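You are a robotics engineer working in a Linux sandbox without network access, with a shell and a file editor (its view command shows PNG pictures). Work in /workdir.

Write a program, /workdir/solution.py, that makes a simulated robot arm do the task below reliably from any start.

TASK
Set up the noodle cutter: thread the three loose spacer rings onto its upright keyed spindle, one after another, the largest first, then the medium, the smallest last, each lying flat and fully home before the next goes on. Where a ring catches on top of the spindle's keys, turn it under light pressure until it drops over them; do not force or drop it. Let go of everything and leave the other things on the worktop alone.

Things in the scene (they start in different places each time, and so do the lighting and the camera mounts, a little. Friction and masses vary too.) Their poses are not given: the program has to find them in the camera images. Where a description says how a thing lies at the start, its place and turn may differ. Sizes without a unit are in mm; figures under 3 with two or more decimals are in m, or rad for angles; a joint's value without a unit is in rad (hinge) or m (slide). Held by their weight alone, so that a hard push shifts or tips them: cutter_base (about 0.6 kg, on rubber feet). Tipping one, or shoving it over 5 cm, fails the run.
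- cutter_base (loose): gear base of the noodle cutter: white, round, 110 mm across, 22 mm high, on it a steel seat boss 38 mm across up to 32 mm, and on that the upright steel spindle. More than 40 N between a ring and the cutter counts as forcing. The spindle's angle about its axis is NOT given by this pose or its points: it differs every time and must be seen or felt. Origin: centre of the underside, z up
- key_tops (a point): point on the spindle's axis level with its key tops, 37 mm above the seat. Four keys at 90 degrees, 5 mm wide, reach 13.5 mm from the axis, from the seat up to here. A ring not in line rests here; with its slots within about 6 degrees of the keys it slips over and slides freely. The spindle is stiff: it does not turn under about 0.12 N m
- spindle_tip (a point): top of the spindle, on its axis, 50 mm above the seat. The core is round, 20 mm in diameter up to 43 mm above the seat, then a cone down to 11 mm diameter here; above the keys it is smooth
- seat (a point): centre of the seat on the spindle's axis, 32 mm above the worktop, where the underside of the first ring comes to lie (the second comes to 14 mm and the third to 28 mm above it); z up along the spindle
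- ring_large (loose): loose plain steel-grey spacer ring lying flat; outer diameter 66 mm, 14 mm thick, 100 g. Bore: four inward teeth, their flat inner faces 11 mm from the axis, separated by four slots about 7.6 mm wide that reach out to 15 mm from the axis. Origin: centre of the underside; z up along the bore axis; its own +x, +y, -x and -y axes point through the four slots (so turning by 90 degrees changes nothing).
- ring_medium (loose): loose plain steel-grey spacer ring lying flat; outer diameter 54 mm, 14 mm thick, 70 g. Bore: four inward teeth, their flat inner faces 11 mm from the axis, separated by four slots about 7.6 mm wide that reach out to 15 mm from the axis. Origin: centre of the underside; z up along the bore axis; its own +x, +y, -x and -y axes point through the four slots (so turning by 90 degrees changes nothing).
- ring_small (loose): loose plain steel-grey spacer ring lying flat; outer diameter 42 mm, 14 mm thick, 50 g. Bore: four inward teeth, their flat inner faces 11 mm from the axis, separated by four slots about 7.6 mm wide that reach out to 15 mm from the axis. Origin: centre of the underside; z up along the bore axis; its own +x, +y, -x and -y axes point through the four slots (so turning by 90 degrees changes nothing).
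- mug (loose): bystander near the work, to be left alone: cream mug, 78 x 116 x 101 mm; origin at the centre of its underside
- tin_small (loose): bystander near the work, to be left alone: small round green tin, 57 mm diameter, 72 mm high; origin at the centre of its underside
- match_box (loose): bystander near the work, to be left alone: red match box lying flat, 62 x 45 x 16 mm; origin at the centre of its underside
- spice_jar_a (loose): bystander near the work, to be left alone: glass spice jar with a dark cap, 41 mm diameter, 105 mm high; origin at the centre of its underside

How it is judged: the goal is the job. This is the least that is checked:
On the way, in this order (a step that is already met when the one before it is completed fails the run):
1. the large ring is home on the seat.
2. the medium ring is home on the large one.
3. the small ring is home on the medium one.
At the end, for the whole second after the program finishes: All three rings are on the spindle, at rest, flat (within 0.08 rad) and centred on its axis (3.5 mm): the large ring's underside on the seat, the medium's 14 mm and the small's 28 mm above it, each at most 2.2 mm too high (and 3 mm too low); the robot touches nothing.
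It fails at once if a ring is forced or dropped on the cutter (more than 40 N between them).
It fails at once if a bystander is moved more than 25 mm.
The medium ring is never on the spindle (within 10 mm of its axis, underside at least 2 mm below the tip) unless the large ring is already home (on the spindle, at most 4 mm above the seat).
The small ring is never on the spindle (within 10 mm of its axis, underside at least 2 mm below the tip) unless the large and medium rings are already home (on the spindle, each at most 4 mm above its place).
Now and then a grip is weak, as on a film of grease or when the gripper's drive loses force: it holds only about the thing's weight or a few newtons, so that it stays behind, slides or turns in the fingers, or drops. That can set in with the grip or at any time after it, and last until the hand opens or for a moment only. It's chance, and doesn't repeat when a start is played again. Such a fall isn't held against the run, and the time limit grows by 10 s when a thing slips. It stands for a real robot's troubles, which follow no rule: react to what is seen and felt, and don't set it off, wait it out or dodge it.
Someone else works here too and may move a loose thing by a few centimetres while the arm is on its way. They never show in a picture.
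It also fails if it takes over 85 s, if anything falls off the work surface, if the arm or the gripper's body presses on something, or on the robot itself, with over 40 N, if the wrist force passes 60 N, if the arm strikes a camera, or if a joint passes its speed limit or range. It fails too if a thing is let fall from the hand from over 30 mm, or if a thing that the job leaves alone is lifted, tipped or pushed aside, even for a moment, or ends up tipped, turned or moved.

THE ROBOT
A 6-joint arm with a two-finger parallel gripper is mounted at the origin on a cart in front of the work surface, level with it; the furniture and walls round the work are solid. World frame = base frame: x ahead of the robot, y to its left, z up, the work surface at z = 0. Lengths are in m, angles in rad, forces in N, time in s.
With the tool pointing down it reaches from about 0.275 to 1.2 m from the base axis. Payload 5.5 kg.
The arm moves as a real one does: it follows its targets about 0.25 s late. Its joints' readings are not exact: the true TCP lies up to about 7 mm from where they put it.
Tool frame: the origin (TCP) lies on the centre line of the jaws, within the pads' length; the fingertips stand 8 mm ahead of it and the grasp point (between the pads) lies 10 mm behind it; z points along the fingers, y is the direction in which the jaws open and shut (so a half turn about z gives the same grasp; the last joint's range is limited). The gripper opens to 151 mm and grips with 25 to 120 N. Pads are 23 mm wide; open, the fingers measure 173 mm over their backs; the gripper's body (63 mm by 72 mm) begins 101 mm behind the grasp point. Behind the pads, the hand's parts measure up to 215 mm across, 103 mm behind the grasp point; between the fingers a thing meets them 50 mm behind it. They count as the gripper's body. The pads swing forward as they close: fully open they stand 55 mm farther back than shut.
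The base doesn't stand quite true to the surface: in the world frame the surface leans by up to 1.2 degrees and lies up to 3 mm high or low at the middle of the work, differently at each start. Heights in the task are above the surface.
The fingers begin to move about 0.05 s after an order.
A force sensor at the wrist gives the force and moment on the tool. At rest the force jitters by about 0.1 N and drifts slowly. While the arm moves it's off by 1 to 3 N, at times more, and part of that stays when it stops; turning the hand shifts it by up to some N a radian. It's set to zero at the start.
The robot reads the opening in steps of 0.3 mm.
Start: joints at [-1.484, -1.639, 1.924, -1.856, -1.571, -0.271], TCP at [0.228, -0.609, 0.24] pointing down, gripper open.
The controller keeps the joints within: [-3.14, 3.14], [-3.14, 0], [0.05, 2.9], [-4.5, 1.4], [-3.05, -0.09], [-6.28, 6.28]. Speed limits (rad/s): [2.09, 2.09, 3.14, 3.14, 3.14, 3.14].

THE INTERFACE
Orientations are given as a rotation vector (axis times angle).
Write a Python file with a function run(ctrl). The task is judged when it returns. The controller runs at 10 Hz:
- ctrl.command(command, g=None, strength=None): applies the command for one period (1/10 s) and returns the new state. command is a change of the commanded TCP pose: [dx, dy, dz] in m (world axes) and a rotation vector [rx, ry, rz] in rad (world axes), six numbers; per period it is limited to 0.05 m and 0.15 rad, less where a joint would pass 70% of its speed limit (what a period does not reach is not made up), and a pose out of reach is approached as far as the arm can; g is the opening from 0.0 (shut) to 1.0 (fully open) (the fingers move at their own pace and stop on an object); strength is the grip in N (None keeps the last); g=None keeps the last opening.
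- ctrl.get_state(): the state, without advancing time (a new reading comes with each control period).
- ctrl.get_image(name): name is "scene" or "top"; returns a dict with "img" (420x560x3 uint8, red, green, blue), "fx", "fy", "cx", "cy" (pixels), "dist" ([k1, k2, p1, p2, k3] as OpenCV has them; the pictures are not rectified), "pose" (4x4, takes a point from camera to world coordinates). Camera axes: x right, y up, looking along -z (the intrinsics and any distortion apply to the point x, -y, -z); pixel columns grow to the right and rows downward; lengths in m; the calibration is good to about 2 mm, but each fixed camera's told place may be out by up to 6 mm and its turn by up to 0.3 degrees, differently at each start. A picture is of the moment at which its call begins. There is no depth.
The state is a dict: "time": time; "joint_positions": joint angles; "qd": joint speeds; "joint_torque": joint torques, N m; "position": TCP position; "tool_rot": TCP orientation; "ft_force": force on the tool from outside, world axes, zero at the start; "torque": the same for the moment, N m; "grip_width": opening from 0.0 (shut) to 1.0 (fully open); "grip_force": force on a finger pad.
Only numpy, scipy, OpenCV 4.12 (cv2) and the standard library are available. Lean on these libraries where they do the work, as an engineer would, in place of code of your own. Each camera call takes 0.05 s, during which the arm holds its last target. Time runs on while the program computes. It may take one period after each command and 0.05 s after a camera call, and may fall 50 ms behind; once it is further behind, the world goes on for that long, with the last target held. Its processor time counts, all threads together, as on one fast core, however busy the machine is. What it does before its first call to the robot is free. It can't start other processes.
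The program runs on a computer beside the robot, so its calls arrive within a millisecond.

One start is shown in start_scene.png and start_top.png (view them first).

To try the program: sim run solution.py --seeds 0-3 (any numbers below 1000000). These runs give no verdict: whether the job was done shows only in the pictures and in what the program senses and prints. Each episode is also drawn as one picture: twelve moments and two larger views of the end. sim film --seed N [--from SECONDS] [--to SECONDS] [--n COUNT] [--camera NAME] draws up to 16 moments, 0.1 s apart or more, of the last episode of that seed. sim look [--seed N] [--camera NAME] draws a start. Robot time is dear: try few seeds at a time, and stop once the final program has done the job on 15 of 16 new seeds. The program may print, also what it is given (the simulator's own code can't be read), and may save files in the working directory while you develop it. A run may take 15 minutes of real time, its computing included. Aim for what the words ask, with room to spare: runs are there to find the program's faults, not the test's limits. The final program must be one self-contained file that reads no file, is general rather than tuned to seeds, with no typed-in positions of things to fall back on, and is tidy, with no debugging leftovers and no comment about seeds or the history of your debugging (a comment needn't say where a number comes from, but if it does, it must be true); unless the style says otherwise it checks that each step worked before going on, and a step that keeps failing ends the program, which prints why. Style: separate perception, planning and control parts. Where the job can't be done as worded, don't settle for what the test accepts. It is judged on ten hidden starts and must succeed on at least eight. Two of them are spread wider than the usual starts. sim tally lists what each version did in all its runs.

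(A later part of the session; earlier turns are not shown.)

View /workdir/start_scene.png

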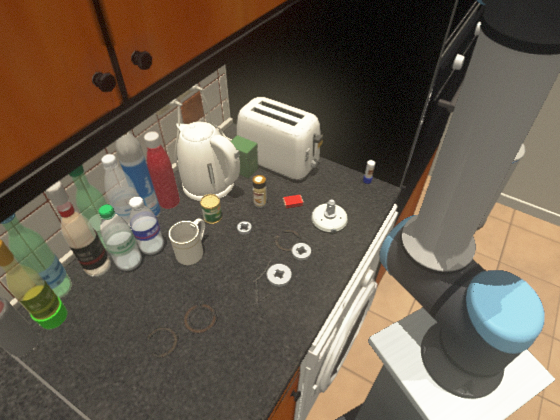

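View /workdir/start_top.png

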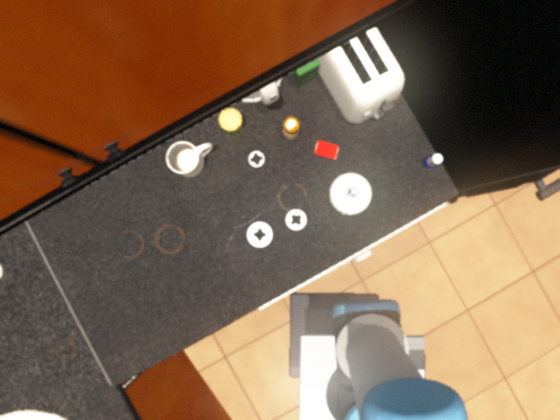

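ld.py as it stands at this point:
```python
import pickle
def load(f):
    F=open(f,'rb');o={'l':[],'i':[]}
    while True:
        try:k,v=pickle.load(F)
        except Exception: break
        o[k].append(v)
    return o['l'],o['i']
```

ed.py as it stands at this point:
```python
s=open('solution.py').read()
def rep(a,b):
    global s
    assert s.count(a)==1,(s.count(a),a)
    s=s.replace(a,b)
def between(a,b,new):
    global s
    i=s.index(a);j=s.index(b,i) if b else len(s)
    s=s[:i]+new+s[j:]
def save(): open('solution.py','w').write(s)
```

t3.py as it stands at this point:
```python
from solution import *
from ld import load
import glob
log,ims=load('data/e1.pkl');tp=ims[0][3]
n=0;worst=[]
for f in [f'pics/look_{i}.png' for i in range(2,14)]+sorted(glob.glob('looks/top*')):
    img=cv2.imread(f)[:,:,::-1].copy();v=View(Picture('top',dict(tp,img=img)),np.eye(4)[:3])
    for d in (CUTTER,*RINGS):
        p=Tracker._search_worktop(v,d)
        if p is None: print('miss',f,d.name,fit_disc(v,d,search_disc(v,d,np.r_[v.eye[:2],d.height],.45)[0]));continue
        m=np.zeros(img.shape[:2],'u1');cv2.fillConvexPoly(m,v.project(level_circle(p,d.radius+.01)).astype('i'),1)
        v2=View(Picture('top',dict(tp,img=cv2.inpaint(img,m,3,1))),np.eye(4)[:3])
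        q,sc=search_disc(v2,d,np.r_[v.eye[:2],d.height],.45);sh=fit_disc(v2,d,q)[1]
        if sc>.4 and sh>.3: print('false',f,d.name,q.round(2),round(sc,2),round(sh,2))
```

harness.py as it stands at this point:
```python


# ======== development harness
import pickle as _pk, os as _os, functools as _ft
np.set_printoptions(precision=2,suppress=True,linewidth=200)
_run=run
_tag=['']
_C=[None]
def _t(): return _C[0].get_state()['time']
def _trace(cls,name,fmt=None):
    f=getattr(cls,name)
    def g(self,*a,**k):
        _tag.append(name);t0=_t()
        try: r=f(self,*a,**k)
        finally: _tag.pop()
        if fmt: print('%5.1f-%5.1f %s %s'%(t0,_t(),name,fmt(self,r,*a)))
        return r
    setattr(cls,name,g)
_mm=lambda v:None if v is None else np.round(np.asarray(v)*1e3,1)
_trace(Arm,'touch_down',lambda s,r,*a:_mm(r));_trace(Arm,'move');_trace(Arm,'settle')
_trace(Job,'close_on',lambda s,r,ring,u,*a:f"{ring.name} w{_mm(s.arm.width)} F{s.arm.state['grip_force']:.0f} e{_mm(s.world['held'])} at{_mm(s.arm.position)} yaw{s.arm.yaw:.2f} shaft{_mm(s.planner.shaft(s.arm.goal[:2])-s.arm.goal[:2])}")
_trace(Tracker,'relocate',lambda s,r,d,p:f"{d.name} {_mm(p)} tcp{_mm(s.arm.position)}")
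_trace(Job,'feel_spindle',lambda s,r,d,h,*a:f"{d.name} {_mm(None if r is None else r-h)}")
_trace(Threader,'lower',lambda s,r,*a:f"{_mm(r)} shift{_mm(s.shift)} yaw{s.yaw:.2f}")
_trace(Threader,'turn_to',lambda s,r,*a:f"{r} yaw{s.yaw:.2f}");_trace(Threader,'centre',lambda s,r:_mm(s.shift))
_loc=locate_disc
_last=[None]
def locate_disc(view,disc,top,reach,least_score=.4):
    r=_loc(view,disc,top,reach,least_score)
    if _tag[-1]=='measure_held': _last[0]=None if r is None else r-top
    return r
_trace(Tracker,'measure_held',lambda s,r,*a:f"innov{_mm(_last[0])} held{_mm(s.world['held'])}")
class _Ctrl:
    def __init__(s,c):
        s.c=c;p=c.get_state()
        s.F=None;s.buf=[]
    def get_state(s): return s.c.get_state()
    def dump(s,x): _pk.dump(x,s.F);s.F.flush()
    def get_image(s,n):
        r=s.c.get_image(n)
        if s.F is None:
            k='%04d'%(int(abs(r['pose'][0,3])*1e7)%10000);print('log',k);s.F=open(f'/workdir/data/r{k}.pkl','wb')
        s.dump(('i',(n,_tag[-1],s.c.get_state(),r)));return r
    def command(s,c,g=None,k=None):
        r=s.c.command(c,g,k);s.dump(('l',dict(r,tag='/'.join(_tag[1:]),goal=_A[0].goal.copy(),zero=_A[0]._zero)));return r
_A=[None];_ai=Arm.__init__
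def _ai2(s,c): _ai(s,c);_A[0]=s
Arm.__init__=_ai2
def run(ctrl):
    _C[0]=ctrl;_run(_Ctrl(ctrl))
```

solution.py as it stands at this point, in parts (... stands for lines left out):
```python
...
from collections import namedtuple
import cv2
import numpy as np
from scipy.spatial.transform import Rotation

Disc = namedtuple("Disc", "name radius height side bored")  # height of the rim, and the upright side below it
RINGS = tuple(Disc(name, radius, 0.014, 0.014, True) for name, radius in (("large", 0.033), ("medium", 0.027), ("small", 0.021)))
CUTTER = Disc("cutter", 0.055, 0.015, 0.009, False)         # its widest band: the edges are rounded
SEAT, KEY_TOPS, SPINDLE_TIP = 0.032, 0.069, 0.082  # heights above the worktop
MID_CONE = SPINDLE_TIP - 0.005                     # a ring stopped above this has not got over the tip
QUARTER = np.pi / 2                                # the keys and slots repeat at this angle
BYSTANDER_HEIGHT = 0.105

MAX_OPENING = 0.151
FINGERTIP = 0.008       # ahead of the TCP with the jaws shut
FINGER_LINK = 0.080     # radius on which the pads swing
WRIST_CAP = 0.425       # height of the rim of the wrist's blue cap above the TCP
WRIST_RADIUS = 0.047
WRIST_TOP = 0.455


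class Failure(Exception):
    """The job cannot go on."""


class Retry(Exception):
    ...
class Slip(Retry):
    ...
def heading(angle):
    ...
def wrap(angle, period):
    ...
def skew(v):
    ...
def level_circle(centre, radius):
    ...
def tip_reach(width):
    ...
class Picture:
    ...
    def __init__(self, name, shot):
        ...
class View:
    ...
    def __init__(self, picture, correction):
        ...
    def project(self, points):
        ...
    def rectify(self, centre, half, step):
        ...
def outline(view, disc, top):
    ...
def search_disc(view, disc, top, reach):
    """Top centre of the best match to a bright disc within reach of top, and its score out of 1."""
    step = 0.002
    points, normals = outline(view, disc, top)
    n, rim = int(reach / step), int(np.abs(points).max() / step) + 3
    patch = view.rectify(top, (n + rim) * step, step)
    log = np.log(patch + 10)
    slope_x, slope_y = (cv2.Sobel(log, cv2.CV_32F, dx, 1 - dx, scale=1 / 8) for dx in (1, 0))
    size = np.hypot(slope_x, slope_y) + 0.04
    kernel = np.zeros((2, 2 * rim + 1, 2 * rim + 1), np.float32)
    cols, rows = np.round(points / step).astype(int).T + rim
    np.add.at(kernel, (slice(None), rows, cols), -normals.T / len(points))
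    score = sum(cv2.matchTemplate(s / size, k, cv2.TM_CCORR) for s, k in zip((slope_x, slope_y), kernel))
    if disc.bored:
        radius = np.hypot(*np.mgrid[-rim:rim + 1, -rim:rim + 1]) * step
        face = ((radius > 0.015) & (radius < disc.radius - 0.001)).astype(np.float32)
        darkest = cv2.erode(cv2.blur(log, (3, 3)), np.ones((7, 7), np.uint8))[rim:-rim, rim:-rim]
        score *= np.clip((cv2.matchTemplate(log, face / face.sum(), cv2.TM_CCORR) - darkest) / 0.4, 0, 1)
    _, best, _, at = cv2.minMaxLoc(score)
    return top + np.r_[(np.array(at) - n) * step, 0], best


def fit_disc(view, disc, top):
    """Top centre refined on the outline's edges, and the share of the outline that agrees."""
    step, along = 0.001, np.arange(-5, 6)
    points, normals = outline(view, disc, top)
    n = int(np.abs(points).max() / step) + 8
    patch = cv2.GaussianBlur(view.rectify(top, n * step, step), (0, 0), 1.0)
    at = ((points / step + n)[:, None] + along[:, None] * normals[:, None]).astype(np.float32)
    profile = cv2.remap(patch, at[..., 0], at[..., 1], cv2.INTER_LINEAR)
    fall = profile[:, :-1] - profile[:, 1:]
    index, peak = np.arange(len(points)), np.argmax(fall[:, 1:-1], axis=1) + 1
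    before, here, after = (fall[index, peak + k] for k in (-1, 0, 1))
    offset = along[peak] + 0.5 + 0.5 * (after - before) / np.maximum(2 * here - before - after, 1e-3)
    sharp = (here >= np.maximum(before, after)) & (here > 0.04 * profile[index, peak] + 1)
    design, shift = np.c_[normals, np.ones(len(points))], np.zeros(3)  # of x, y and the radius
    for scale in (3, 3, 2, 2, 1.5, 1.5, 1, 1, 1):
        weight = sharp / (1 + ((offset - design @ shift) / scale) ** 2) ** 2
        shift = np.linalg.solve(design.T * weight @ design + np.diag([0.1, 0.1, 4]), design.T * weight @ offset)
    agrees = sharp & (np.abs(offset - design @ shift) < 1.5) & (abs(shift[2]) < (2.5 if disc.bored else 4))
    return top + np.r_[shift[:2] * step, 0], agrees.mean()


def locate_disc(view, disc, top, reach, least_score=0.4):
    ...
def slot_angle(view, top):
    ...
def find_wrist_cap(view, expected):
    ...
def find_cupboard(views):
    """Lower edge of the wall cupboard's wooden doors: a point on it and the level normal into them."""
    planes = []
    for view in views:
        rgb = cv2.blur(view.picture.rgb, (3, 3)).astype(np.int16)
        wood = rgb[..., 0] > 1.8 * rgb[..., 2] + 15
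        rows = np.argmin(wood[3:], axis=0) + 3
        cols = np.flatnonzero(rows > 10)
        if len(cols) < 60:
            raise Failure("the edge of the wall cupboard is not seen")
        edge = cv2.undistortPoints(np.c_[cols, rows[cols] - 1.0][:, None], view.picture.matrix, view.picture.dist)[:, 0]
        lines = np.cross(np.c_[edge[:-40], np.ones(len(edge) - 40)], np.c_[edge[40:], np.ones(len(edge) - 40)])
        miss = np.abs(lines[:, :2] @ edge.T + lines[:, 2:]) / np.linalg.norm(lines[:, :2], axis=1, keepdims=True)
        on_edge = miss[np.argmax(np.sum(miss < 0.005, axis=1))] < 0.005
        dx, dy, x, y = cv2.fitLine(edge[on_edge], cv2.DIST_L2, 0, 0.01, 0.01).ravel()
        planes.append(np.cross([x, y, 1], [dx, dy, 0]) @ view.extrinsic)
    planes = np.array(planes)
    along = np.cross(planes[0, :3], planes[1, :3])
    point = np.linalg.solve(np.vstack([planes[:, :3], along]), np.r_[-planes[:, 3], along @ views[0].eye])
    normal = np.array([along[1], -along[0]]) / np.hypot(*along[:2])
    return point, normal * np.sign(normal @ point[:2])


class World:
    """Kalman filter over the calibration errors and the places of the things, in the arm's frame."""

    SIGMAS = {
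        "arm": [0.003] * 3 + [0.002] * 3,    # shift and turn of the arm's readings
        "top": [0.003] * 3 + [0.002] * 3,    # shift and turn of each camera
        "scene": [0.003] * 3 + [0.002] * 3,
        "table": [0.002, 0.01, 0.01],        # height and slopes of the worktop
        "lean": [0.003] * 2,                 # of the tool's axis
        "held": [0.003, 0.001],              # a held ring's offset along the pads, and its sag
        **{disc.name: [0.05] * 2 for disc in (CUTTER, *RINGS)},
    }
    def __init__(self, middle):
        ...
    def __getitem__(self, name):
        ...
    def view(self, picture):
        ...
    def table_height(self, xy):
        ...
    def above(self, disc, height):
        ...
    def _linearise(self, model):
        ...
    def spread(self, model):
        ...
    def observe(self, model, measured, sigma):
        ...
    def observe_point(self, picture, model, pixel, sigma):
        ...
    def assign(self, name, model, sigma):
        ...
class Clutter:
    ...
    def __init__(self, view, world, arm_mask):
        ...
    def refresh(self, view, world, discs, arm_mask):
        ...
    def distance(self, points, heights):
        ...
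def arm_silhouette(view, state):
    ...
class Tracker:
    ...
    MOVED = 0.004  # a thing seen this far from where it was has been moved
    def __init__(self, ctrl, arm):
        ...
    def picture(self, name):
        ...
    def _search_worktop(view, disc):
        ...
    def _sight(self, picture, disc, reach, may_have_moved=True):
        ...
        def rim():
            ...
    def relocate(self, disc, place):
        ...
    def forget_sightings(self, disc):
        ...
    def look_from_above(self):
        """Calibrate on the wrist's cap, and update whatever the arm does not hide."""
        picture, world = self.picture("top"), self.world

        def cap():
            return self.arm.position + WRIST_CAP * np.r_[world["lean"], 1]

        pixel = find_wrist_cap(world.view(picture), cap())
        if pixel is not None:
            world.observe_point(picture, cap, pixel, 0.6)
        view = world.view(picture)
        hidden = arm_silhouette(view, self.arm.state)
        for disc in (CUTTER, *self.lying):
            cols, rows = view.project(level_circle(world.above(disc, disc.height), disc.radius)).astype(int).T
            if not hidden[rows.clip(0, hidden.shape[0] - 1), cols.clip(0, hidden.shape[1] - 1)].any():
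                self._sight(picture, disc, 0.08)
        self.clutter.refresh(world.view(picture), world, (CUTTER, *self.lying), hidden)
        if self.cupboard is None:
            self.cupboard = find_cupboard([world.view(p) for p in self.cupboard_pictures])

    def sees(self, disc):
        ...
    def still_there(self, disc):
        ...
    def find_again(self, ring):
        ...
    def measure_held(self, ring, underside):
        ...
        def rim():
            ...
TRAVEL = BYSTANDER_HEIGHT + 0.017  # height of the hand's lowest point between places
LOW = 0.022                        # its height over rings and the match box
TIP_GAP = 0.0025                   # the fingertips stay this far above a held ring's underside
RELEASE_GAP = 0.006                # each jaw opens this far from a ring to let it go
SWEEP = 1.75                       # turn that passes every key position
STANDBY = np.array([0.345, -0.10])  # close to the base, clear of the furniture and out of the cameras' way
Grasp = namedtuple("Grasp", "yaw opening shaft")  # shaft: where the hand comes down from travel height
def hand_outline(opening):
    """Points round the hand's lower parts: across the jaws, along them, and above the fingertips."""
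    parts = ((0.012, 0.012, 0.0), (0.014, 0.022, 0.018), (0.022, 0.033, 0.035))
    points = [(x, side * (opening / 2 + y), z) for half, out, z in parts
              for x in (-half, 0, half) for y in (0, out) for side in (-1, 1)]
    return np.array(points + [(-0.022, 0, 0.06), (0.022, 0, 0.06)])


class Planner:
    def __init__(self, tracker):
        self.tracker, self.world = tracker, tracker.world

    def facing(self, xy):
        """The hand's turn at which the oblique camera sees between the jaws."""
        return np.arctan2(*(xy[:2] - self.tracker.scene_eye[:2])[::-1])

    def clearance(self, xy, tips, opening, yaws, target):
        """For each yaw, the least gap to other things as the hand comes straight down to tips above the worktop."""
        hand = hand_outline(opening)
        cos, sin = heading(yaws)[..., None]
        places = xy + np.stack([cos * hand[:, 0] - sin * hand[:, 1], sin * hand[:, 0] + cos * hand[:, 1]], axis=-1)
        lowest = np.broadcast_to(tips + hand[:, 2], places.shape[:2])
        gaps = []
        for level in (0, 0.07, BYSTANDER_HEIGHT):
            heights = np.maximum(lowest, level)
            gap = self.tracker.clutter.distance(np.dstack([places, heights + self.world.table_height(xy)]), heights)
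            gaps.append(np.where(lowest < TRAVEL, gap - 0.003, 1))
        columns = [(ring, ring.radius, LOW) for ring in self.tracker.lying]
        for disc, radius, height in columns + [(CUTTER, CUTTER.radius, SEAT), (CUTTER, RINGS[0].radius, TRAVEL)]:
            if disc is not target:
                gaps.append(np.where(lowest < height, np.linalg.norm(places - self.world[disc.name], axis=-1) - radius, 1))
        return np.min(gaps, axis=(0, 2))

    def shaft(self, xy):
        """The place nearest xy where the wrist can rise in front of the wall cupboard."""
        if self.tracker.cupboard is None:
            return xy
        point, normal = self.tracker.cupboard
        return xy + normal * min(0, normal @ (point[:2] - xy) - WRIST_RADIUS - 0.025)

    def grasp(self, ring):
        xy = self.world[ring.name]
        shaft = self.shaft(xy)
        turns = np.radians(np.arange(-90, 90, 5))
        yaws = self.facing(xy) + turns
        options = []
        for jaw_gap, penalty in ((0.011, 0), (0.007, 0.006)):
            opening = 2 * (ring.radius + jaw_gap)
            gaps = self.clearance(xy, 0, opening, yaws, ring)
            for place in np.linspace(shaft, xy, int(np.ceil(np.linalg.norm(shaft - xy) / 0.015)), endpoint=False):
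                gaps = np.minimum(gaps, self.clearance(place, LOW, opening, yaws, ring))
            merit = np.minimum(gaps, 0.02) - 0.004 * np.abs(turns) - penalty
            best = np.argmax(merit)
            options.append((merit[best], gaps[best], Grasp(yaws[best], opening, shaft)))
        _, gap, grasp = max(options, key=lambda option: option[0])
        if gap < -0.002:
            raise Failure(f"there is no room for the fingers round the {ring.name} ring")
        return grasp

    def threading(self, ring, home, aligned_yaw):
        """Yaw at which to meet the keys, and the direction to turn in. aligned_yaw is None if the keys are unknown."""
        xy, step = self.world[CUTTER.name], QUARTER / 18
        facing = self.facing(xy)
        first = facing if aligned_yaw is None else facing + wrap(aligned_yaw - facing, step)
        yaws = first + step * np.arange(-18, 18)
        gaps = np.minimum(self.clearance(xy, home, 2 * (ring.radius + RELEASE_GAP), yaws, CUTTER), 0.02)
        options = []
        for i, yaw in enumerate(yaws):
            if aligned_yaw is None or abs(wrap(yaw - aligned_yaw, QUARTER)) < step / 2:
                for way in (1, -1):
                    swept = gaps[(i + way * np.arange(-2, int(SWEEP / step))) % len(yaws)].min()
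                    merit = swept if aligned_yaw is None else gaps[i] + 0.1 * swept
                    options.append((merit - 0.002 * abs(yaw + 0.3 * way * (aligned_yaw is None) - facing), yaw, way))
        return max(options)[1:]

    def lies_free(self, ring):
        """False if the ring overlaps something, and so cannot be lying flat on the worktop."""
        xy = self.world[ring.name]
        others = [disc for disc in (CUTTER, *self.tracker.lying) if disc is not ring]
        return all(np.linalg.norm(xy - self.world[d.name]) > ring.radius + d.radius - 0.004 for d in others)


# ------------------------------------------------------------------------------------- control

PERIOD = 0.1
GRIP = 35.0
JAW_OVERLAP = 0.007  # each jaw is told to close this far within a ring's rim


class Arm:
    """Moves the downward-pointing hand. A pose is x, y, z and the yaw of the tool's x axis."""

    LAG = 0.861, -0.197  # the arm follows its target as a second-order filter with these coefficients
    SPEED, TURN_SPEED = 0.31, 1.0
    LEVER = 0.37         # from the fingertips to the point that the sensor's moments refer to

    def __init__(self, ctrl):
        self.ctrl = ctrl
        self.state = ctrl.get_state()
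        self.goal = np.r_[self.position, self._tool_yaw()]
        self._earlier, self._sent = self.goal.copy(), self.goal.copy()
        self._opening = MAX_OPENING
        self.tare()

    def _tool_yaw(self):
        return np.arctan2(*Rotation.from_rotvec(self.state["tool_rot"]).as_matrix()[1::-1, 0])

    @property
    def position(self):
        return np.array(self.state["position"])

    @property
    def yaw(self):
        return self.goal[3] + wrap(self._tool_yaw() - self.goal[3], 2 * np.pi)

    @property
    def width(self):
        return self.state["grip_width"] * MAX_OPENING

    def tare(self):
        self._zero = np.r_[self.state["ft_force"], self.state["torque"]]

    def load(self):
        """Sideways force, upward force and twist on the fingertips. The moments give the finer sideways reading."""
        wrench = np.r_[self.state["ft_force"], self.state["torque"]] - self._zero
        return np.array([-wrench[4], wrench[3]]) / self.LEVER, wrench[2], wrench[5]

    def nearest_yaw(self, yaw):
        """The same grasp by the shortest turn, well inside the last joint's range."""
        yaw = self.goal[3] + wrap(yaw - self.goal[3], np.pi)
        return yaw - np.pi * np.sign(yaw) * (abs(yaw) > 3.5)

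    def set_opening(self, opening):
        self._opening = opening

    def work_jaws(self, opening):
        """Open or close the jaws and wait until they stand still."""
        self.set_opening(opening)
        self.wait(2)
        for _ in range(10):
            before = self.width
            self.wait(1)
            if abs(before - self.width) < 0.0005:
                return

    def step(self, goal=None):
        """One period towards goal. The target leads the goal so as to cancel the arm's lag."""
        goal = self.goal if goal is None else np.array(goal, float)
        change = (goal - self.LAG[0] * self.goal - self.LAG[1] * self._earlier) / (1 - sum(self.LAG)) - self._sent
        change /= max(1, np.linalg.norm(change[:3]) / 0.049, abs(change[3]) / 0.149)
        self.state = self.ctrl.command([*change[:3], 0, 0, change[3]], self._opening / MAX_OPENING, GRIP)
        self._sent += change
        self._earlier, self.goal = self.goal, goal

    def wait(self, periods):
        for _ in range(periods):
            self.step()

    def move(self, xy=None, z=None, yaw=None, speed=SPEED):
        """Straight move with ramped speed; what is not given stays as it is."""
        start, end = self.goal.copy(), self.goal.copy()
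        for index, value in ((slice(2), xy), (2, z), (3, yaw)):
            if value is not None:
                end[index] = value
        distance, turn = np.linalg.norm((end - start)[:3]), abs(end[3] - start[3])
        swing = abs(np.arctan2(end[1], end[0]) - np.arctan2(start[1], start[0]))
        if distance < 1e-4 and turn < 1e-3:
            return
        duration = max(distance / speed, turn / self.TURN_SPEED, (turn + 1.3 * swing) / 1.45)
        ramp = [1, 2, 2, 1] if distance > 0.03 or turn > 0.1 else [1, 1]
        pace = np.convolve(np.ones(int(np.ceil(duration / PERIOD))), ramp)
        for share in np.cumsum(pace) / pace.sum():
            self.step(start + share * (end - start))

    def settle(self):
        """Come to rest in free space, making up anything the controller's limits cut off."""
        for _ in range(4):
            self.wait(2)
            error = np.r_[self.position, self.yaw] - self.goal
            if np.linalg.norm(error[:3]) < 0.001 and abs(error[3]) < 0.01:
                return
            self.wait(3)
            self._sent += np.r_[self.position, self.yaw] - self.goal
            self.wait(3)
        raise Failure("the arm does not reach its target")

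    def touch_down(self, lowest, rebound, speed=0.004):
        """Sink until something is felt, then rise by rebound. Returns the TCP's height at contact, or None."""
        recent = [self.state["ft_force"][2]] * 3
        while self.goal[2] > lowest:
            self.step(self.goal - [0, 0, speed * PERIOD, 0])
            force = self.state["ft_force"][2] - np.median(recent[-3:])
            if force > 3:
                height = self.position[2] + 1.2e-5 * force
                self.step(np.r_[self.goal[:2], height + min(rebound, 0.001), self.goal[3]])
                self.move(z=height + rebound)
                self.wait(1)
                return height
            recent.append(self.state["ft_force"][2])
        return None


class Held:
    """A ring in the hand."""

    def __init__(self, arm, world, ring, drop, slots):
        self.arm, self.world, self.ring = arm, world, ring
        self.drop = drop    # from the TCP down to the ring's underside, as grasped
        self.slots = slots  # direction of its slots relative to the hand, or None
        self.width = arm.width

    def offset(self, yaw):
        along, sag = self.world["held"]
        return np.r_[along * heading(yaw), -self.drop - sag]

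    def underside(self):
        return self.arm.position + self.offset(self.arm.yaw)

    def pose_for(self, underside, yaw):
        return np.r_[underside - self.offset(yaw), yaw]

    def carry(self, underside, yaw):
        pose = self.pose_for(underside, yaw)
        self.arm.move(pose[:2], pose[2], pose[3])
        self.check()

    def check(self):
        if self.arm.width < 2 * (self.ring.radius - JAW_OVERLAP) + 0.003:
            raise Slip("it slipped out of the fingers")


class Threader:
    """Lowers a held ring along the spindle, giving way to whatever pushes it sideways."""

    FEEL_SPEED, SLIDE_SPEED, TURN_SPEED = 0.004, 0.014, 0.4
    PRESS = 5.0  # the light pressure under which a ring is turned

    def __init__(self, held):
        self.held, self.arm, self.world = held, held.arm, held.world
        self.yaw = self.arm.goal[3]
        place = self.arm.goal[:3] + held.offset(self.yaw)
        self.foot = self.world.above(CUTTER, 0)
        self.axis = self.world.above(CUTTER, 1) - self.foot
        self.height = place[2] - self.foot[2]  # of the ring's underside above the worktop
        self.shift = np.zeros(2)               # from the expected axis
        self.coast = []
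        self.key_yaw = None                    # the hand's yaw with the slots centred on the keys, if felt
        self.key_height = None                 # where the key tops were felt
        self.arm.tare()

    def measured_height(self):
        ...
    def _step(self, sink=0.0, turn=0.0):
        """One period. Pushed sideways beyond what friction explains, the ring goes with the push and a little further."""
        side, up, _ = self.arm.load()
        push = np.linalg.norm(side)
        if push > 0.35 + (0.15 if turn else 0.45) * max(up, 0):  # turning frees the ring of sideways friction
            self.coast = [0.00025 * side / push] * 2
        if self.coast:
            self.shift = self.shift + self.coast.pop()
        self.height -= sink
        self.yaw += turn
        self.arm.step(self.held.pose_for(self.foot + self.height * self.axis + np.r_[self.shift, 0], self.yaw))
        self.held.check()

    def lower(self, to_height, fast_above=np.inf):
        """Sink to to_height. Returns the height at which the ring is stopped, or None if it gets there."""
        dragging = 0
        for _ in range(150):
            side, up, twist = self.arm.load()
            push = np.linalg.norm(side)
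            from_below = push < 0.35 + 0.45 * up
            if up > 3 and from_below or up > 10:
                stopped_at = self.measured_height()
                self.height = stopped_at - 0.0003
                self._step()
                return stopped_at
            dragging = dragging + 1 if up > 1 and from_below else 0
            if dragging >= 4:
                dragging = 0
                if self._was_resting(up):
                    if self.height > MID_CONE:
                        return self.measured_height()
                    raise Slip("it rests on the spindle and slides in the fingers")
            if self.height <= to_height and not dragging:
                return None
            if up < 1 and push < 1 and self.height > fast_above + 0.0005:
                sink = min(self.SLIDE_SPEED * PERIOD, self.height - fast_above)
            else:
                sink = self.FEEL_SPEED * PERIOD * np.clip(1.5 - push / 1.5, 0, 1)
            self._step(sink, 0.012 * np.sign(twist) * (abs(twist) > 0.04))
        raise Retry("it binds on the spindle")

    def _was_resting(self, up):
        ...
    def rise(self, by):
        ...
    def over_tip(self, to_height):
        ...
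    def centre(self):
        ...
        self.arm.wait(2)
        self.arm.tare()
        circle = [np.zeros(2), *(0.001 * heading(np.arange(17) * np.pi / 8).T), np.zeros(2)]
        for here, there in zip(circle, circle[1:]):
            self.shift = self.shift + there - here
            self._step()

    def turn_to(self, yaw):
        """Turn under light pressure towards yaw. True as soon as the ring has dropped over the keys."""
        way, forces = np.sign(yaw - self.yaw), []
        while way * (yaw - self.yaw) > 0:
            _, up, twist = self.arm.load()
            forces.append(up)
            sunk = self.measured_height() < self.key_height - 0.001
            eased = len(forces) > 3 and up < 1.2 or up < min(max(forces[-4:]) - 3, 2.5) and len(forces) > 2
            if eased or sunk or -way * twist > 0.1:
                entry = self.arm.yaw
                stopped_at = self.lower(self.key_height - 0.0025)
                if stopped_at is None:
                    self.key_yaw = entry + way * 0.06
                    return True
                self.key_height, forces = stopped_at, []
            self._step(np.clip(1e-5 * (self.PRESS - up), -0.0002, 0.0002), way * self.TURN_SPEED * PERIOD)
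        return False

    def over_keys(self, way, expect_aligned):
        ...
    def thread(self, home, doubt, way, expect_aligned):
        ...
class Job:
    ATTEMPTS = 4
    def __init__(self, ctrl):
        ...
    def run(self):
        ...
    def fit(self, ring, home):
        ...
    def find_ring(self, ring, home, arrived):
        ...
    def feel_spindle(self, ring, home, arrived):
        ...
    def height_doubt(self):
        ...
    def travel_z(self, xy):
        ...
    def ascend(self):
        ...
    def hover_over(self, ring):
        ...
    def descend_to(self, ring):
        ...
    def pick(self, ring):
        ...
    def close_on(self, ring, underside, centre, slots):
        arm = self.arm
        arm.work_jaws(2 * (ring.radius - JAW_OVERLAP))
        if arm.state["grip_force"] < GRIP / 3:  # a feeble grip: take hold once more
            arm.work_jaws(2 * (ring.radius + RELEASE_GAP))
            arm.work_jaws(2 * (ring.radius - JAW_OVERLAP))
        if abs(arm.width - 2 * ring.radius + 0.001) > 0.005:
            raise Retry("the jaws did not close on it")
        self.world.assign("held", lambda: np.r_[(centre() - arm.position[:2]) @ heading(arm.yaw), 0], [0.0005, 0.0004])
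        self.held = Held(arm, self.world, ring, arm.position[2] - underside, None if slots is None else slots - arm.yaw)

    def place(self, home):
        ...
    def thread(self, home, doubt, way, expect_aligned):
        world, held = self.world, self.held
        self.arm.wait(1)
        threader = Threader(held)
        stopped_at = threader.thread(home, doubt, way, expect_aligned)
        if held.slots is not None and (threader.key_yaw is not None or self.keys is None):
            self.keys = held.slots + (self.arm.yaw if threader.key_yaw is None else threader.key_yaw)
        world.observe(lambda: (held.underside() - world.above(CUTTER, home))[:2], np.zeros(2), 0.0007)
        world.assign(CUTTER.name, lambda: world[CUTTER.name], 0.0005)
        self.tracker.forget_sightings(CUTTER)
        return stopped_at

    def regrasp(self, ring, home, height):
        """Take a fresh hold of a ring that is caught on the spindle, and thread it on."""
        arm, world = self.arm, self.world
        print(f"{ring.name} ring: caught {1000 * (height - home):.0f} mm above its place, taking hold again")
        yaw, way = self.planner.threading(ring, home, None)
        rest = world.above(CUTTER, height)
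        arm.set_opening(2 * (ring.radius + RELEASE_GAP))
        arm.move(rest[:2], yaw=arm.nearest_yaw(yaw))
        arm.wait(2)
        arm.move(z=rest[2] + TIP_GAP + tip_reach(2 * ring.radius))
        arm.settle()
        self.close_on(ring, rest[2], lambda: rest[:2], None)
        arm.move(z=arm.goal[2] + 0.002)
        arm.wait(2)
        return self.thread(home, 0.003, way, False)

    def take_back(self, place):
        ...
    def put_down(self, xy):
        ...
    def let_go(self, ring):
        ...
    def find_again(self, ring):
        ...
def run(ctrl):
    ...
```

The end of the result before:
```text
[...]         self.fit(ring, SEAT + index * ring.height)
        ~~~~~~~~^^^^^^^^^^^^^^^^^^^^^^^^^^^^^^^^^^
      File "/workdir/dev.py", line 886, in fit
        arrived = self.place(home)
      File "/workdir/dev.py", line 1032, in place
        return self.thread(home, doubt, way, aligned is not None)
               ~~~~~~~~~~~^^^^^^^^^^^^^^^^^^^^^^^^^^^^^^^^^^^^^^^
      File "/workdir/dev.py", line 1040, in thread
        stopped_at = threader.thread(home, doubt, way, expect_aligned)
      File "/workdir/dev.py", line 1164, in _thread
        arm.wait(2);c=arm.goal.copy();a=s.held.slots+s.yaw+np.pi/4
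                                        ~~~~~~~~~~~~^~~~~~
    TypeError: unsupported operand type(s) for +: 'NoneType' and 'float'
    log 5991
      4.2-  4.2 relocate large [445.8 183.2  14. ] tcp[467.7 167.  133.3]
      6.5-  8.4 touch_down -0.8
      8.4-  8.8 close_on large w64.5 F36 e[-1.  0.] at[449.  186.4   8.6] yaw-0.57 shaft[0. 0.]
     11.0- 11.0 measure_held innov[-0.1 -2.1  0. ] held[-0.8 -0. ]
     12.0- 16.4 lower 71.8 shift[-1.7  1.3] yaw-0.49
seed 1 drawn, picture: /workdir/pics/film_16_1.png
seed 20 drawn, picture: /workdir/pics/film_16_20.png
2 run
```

```bash
cd /workdir; cat > t6.py <<'E'
import glob,numpy as np,cv2
from ld import load
from solution import *
from scipy.optimize import least_squares
np.set_printoptions(precision=2,suppress=True,linewidth=200)
R=[];T=[];U=[]
for f in sorted(glob.glob('data/r????.pkl')):
    log,ims=load(f);o=[]
    for n,t,s,r in ims:
        if n=='top':
            v=View(Picture(n,r),np.eye(4)[:3]);p=find_wrist_cap(v,s['position']+[0,0,.425])
            if p is not None:
                o.append((v,s['position'],s['joint_positions'][0],p));c=p.round().astype(int)
                if len(T)<12:T.append(cv2.resize(r['img'][c[1]-45:c[1]+45,c[0]-45:c[0]+45],None,fx=3.3,fy=3.3,interpolation=cv2.INTER_CUBIC))
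        elif len(U)<12 and s['time']>1 and s['position'][2]<.05:
            v=View(Picture(n,r),np.eye(4)[:3]);c=v.project(s['position']+[0,0,.43]).astype(int)
            if c[1]>45:
                im=cv2.resize(r['img'][c[1]-45:c[1]+45,c[0]-45:c[0]+45],None,fx=3.3,fy=3.3,interpolation=cv2.INTER_CUBIC)
                for q in v.project(level_circle(s['position']+[0,0,.455],.04)):cv2.circle(im,tuple(((q-c+45.5)*3.3).astype(int)),1,(255,0,0),-1)
                U.append(im)
    R.append(o);print(f,len(o),sum(n=='top' for n,*_ in ims))
def f(x):
    res=[]
    for o,c in zip(R,x[3:].reshape(-1,6)):
        for v,P,q,p in o:
            Q=P+np.r_[x[1]*heading(q)+x[2]*heading(q+QUARTER),x[0]];Q=Q+c[:3]+np.cross(c[3:],Q-[.45,.2,.5])
            res+=list((v.project(Q)-p)/.3)
        res+=list(c/[.005,.005,.004,.003,.003,.003])
    return np.array(res)
r=least_squares(f,np.r_[.425,0,0,np.zeros(6*len(R))],x_scale=.001);print(r.x[:3]*1e3,np.sqrt(np.diag(np.linalg.inv(r.jac.T@r.jac)))[:3]*1e3,r.fun.std());print(r.x[3:].reshape(-1,6)*1e3)
cv2.imwrite('v.png',np.vstack([np.hstack(x) for x in(T[:6],T[6:],U[:6],U[6:])])[:,:,::-1])
E
python3 t6.py
```

View /workdir/v.png

```text
data/r0448.pkl 5 6
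data/r0737.pkl 5 11
data/r2934.pkl 5 9
data/r2980.pkl 8 9
data/r5991.pkl 2 4
data/r6556.pkl 1 3
data/r8448.pkl 3 5
[428.02  -3.13   0.95] [2.14 0.79 0.61] 0.3939569463305665
[[-2.93  6.77 -1.74  0.53 -0.52  1.77]
 [ 0.26 -1.07  1.06 -0.   -0.1   2.23]
 [ 0.98 -2.41 -0.21  0.2   0.03 -2.71]
 [ 1.59 -3.59  2.25 -0.82  0.28  0.99]
 [-0.3  -5.48  0.73  0.1  -0.02 -0.04]
 [-2.12  5.32 -0.28 -0.11 -0.05 -0.08]
 [ 0.49 -0.57 -1.81  0.11  0.3  -2.77]]
```

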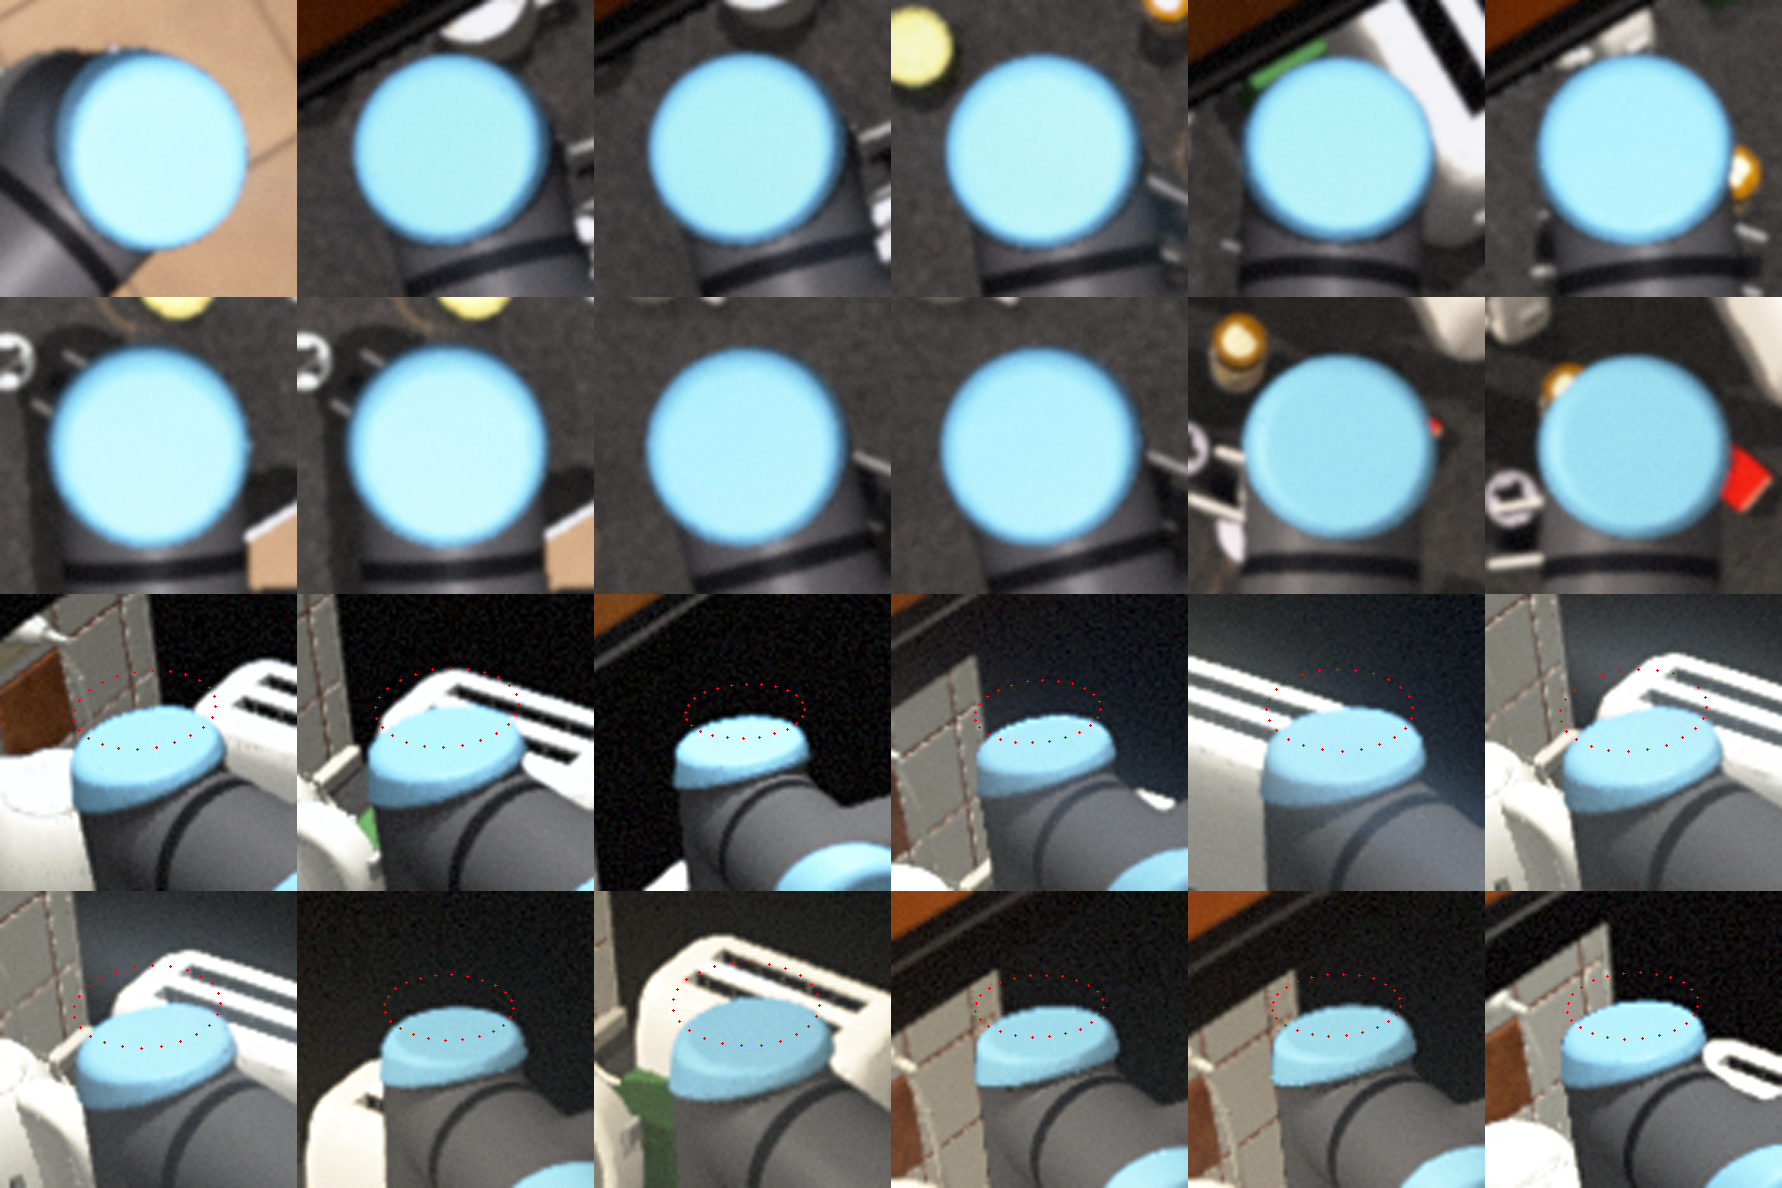

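```bash
cd /workdir; python3 - <<'E'
from ed import *
rep("WRIST_TOP = 0.455\n","")
rep('"lean": [0.003] * 2, ','"lean": [0.005] * 2, ')
rep("rtol=0.08","rtol=0.12")
rep('''            world.observe_point(picture, cap, pixel, 0.6)
''','''            slant = np.linalg.norm((cap() - picture.eye)[:2]) / (picture.eye - cap())[2]
            world.observe_point(picture, cap, pixel, 0.5 + 4 * slant)  # seen aslant, the cap's side blurs its centre
''')
rep("darkest) / 0.4, 0, 1)","darkest) / 0.25, 0, 1)")
rep("    patch = cv2.GaussianBlur(view.rectify(top, n * step, step), (0, 0), 1.0)\n","    patch = np.sqrt(cv2.GaussianBlur(view.rectify(top, n * step, step), (0, 0), 1.0) + 10)  # evens out light and shade\n")
rep("(here > 0.04 * profile[index, peak] + 1)","(here > 0.02 * profile[index, peak])")
rep("np.maximum(2 * here - before - after, 1e-3)","np.maximum(2 * here - before - after, 1e-4)")
rep('''        self.key_height = None                 # where the key tops were felt
''','''        self.key_height = None                 # where the key tops were felt
        self.weak = False                      # the ring has been felt to slide in the fingers
        self.nudges = []                       # TCP position, yaw and direction of each sideways contact
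''')
rep('''            self.coast = [0.00025 * side / push] * 2
''','''            if push > 0.6 and len(self.coast) == 0 or push > 0.6 and turn:
                self.nudges.append((self.arm.position, self.arm.yaw, side / push))
            self.coast = [0.00025 * side / push] * 2
''')
rep("            if push > 0.6 and len(self.coast) == 0 or push > 0.6 and turn:\n","            if push > 0.6:\n")
rep('''                    if self.height > MID_CONE:
                        return self.measured_height()
                    raise Slip("it rests on the spindle and slides in the fingers")
''','''                    self.weak = True
                    return self.measured_height()
''')
between("    def turn_to(self","class Job",'''    def _has_dropped(self):
        """Press on: either the ring sinks between the keys, or it is still on top of them."""
        stopped_at = self.lower(self.height - 0.0025)
        if stopped_at is not None:
            self.key_height = stopped_at
        return stopped_at is None

    def turn_to(self, yaw):
        """Turn under light pressure towards yaw. True as soon as the ring has dropped over the keys."""
        way, forces = np.sign(yaw - self.yaw), []
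        while way * (yaw - self.yaw) > 0:
            _, up, twist = self.arm.load()
            forces.append(up)
            if self.weak:  # only a key's flank gives a clear sign
                likely = -way * twist > 0.045 and len(forces) > 3
            else:
                eased = len(forces) > 3 and (up < 1.2 or up < min(max(forces[-4:]) - 3, 2.5))
                likely = eased or -way * twist > 0.1 or self.measured_height() < self.key_height - 0.001
            if likely:
                entry, forces = self.arm.yaw, []
                if self._has_dropped():
                    self.key_yaw = entry + way * 0.06
                    return True
            self._step(np.clip(2e-5 * (self.PRESS - up), -0.0002, 0.0002), way * self.TURN_SPEED * PERIOD)
        return self.weak and self._has_dropped()

    def over_keys(self, way, expect_aligned):
        back, ahead = self.yaw - way * 0.17, self.yaw + way * SWEEP
        if expect_aligned and self.turn_to(back) or self.turn_to(ahead):
            return
        self.centre()
        if not (self.lower(self.key_height - 0.0025) is None or self.turn_to(back)):
            raise (Slip if self.weak else Retry)("it does not drop over the keys")

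    def thread(self, home, doubt, way, expect_aligned):
        """Bring the ring home. doubt is how far the heights may be out. Returns where it was felt to arrive, or None."""
        self.key_height = self.over_tip(KEY_TOPS - doubt)
        if self.key_height is not None:
            self.over_keys(way, expect_aligned)
            home, doubt = home + self.key_height - KEY_TOPS, 0.0015
        stopped_at = self.lower(home - doubt - 0.005, fast_above=home + doubt)
        if stopped_at is not None and stopped_at > home + doubt + 0.003:
            raise (Slip if self.weak else Retry)("it stops short of its place")
        if self.weak:
            print(f"{self.held.ring.name} ring: it slid in the fingers on the spindle")
        return stopped_at


''')
rep('''        world.observe(lambda: (held.underside()''','''        on_core = [n for n in threader.nudges if (n[0] + held.offset(n[1]) - threader.foot)[2] < (threader.key_height or KEY_TOPS) + 0.003]
        for tcp, yaw, direction in on_core[::1 + len(on_core) // 6]:
            def off_centre():
                underside = tcp + held.offset(yaw)
                return (world.above(CUTTER, underside[2] - threader.foot[2]) - underside)[:2] @ direction

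            world.observe(off_centre, BORE_PLAY, 0.0005)
        world.observe(lambda: (held.underside()''')
rep("QUARTER = np.pi","BORE_PLAY = 0.0013                                 # how far off centre a ring is when its bore bears on the core\nQUARTER = np.pi")
rep("self.close_on(ring, rest[2], lambda: rest[:2], None)","self.close_on(ring, rest[2], lambda: world.above(CUTTER, height)[:2], None)")
rep("[0.0005, 0.0004])","[0.0007, 0.0004])")
rep("0.004, 0.014, 0.4","0.005, 0.014, 0.4")
save()
h=open('harness.py').read()
h=h.replace("_loc=locate_disc","_trace(Job,'thread',lambda s,r,*a:f\"e{_mm(s.world['held'])} lean{_mm(s.world['lean']*.425)}\")\n_loc=locate_disc")
open('harness.py','w').write(h)
E
cat > t7.py <<'E'
import glob
from solution import *
from ld import load
np.set_printoptions(precision=1,suppress=True,linewidth=200)
for f in sorted(glob.glob('data/r????.pkl')):
    log,ims=load(f)
    class C:
        def get_image(s,n): return ims[n=='scene'][3]
    class A: state=ims[0][2]
    T=Tracker(C(),A());w=T.world;o=[]
    for n,t,s,r in ims[2:]:
        if n!='scene':continue
        v=w.view(Picture(n,r))
        for d in (CUTTER,*RINGS):
            c=w.above(d,d.height)
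            if np.linalg.norm(c[:2]-s['position'][:2])<.045:
                q,sc=search_disc(v,d,c,.05);q,sh=fit_disc(v,d,q);o.append('%s%s %.2f %.2f %s'%(d.name[0],'hl'[int(s['position'][2]<.105)],sc,sh,(q-c)[:2]*1e3))
    print(f,' | '.join(o))
E
python3 t7.py; python3 t3.py | grep -c false;python3 t3.py | awk '/miss/ || $(NF-1)>0.66'
```

```text
data/r0448.pkl lh 0.76 0.75 [-30.8 -14.2] | lh 0.82 0.73 [-31.1 -14.2] | ll 0.70 0.60 [-30.7 -14.9] | ch 0.83 0.92 [-0.6  0.5] | ch 0.83 0.92 [-0.5  0.5] | cl 0.75 0.80 [-0.8  0.4] | ch 0.78 0.77 [-0.6  0.3] | mh 0.82 0.79 [-0.5 -0.1] | ml 0.84 0.78 [0. 0.] | ch 0.81 0.80 [-0.5  0.5] | ch 0.81 0.83 [-0.5  0.5] | cl 0.79 0.81 [-0.7  0.5] | ch 0.72 0.78 [-0.5  0.5] | sh 0.83 0.74 [ 1.  -0.3] | sl 0.83 0.78 [ 0.9 -0.2] | ch 0.72 0.80 [-0.5  0.5] | ch 0.72 0.80 [-0.5  0.4] | cl 0.74 0.81 [-0.5  0.4] | ch 0.75 0.75 [-0.7  0.2]
data/r0737.pkl lh 0.76 0.73 [ 1.1 -0.4] | ll 0.75 0.64 [ 1.  -0.4] | ch 0.80 0.89 [-0.7  0.2] | ch 0.80 0.91 [-0.7  0.2] | cl 0.76 0.86 [-1.   0.3] | mh 0.75 0.51 [ 1.  -0.4] | mh 0.77 0.64 [1.1 0.2] | ml 0.76 0.60 [ 0.5 -0.7] | ch 0.70 0.81 [-0.7  0.3] | ch 0.69 0.78 [-0.7  0.3] | cl 0.70 0.77 [-0.7  0.3] | sh 0.80 0.77 [1.1 0.2] | sl 0.76 0.74 [ 1.  -0.3] | sh 0.80 0.72 [1.4 0.8] | sl 0.77 0.65 [ 1.5 -0. ] | ch 0.67 0.80 [-0.8  0.3] | ch 0.67 0.80 [-0.7  0.3] | cl 0.74 0.80 [-0.7  0.3]
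data/r2934.pkl lh 0.82 0.71 [20.8 16.6] | lh 0.82 0.76 [20.9 16.5] | ll 0.75 0.63 [20.6 16.8] | ch 0.83 0.86 [ 0.3 -0.3] | ch 0.83 0.84 [ 0.2 -0.3] | cl 0.79 0.88 [ 0.3 -0.3] | mh 0.85 0.79 [-0.2 -0.1] | ml 0.81 0.76 [-0.1 -0.7] | ch 0.74 0.78 [ 0.  -0.2] | ch 0.74 0.80 [ 0.1 -0.3] | cl 0.73 0.77 [ 0.3 -0.3] | sh 0.86 0.81 [0.2 0.4] | sl 0.81 0.77 [0.4 0.1] | sh 0.84 0.79 [0.5 0.3] | sl 0.81 0.74 [ 0.8 -0.4] | ch 0.73 0.80 [ 0.2 -0.2] | ch 0.74 0.81 [ 0.1 -0.3] | ch 0.76 0.80 [ 0.2 -0.3]
data/r2980.pkl lh 0.71 0.65 [-12.6  21.4] | lh 0.68 0.63 [-11.7  20.6] | ll 0.66 0.67 [-11.6  21.1] | ch 0.80 0.86 [-0.5  0.3] | ch 0.81 0.84 [-0.4  0.4] | cl 0.74 0.78 [-0.5  0.5] | mh 0.73 0.70 [-0.   0.1] | ml 0.68 0.65 [ 0.7 -0.1] | ch 0.73 0.70 [-0.7  0.5] | ch 0.75 0.72 [-0.9  0.5] | cl 0.74 0.73 [-0.6  0.1] | sh 0.70 0.66 [ 0.5 -0. ] | sl 0.71 0.67 [ 0.5 -0.2] | sh 0.71 0.62 [ 0.  -1.3] | sl 0.71 0.63 [-0.  -1.4] | ch 0.73 0.73 [-0.6  0.6] | ch 0.73 0.77 [-0.7  0.5] | cl 0.76 0.77 [-0.6  0.2]
data/r5991.pkl lh 0.85 0.80 [-21.7  15.5] | lh 0.85 0.83 [-21.7  15.5] | ll 0.80 0.77 [-20.8  15.2] | ch 0.82 0.78 [ 0.  -0.5] | ch 0.82 0.77 [-0.1 -0.5] | cl 0.81 0.80 [-0.3 -0.4]
data/r6556.pkl lh 0.86 0.79 [ 0.3 -0.1] | ll 0.74 0.70 [ 0.9 -0.7] | ch 0.84 0.89 [-0.1  0.2] | ch 0.84 0.91 [-0.1  0.1] | cl 0.74 0.80 [-0.2  0.1]
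data/r8448.pkl lh 0.83 0.82 [ 0.1 -0.4] | ll 0.84 0.85 [ 0.2 -0.4] | ch 0.80 0.88 [-0.1  0.2] | ch 0.82 0.86 [-0.1  0.2] | cl 0.72 0.77 [0.1 0.3] | ch 0.75 0.78 [0.  0.2] | mh 0.82 0.79 [ 0.1 -1. ] | ml 0.77 0.79 [-0.5 -0.1] | ch 0.73 0.80 [0.  0.2] | ch 0.73 0.80 [0.  0.2] | cl 0.72 0.80 [-0.1  0.4] | ch 0.72 0.77 [-0.1  0.3] | sh 0.52 0.56 [0.1 0.7] | sl 0.46 0.56 [0.1 0.4] | ch 0.71 0.78 [-0.1  0.3] | ch 0.71 0.78 [0.  0.2] | cl 0.72 0.80 [-0.   0.2] | ch 0.72 0.80 [0.  0.3]
112
false pics/look_10.png medium [0.64 0.17 0.01] 0.72 0.34
false looks/top_20.png medium [0.66 0.18 0.01] 0.74 0.53
false looks/top_23.png medium [0.67 0.21 0.01] 0.71 0.34
false looks/top_47.png large [0.43 0.07 0.01] 0.67 0.34
false looks/top_56.png small [0.62 0.22 0.01] 0.68 0.55
```

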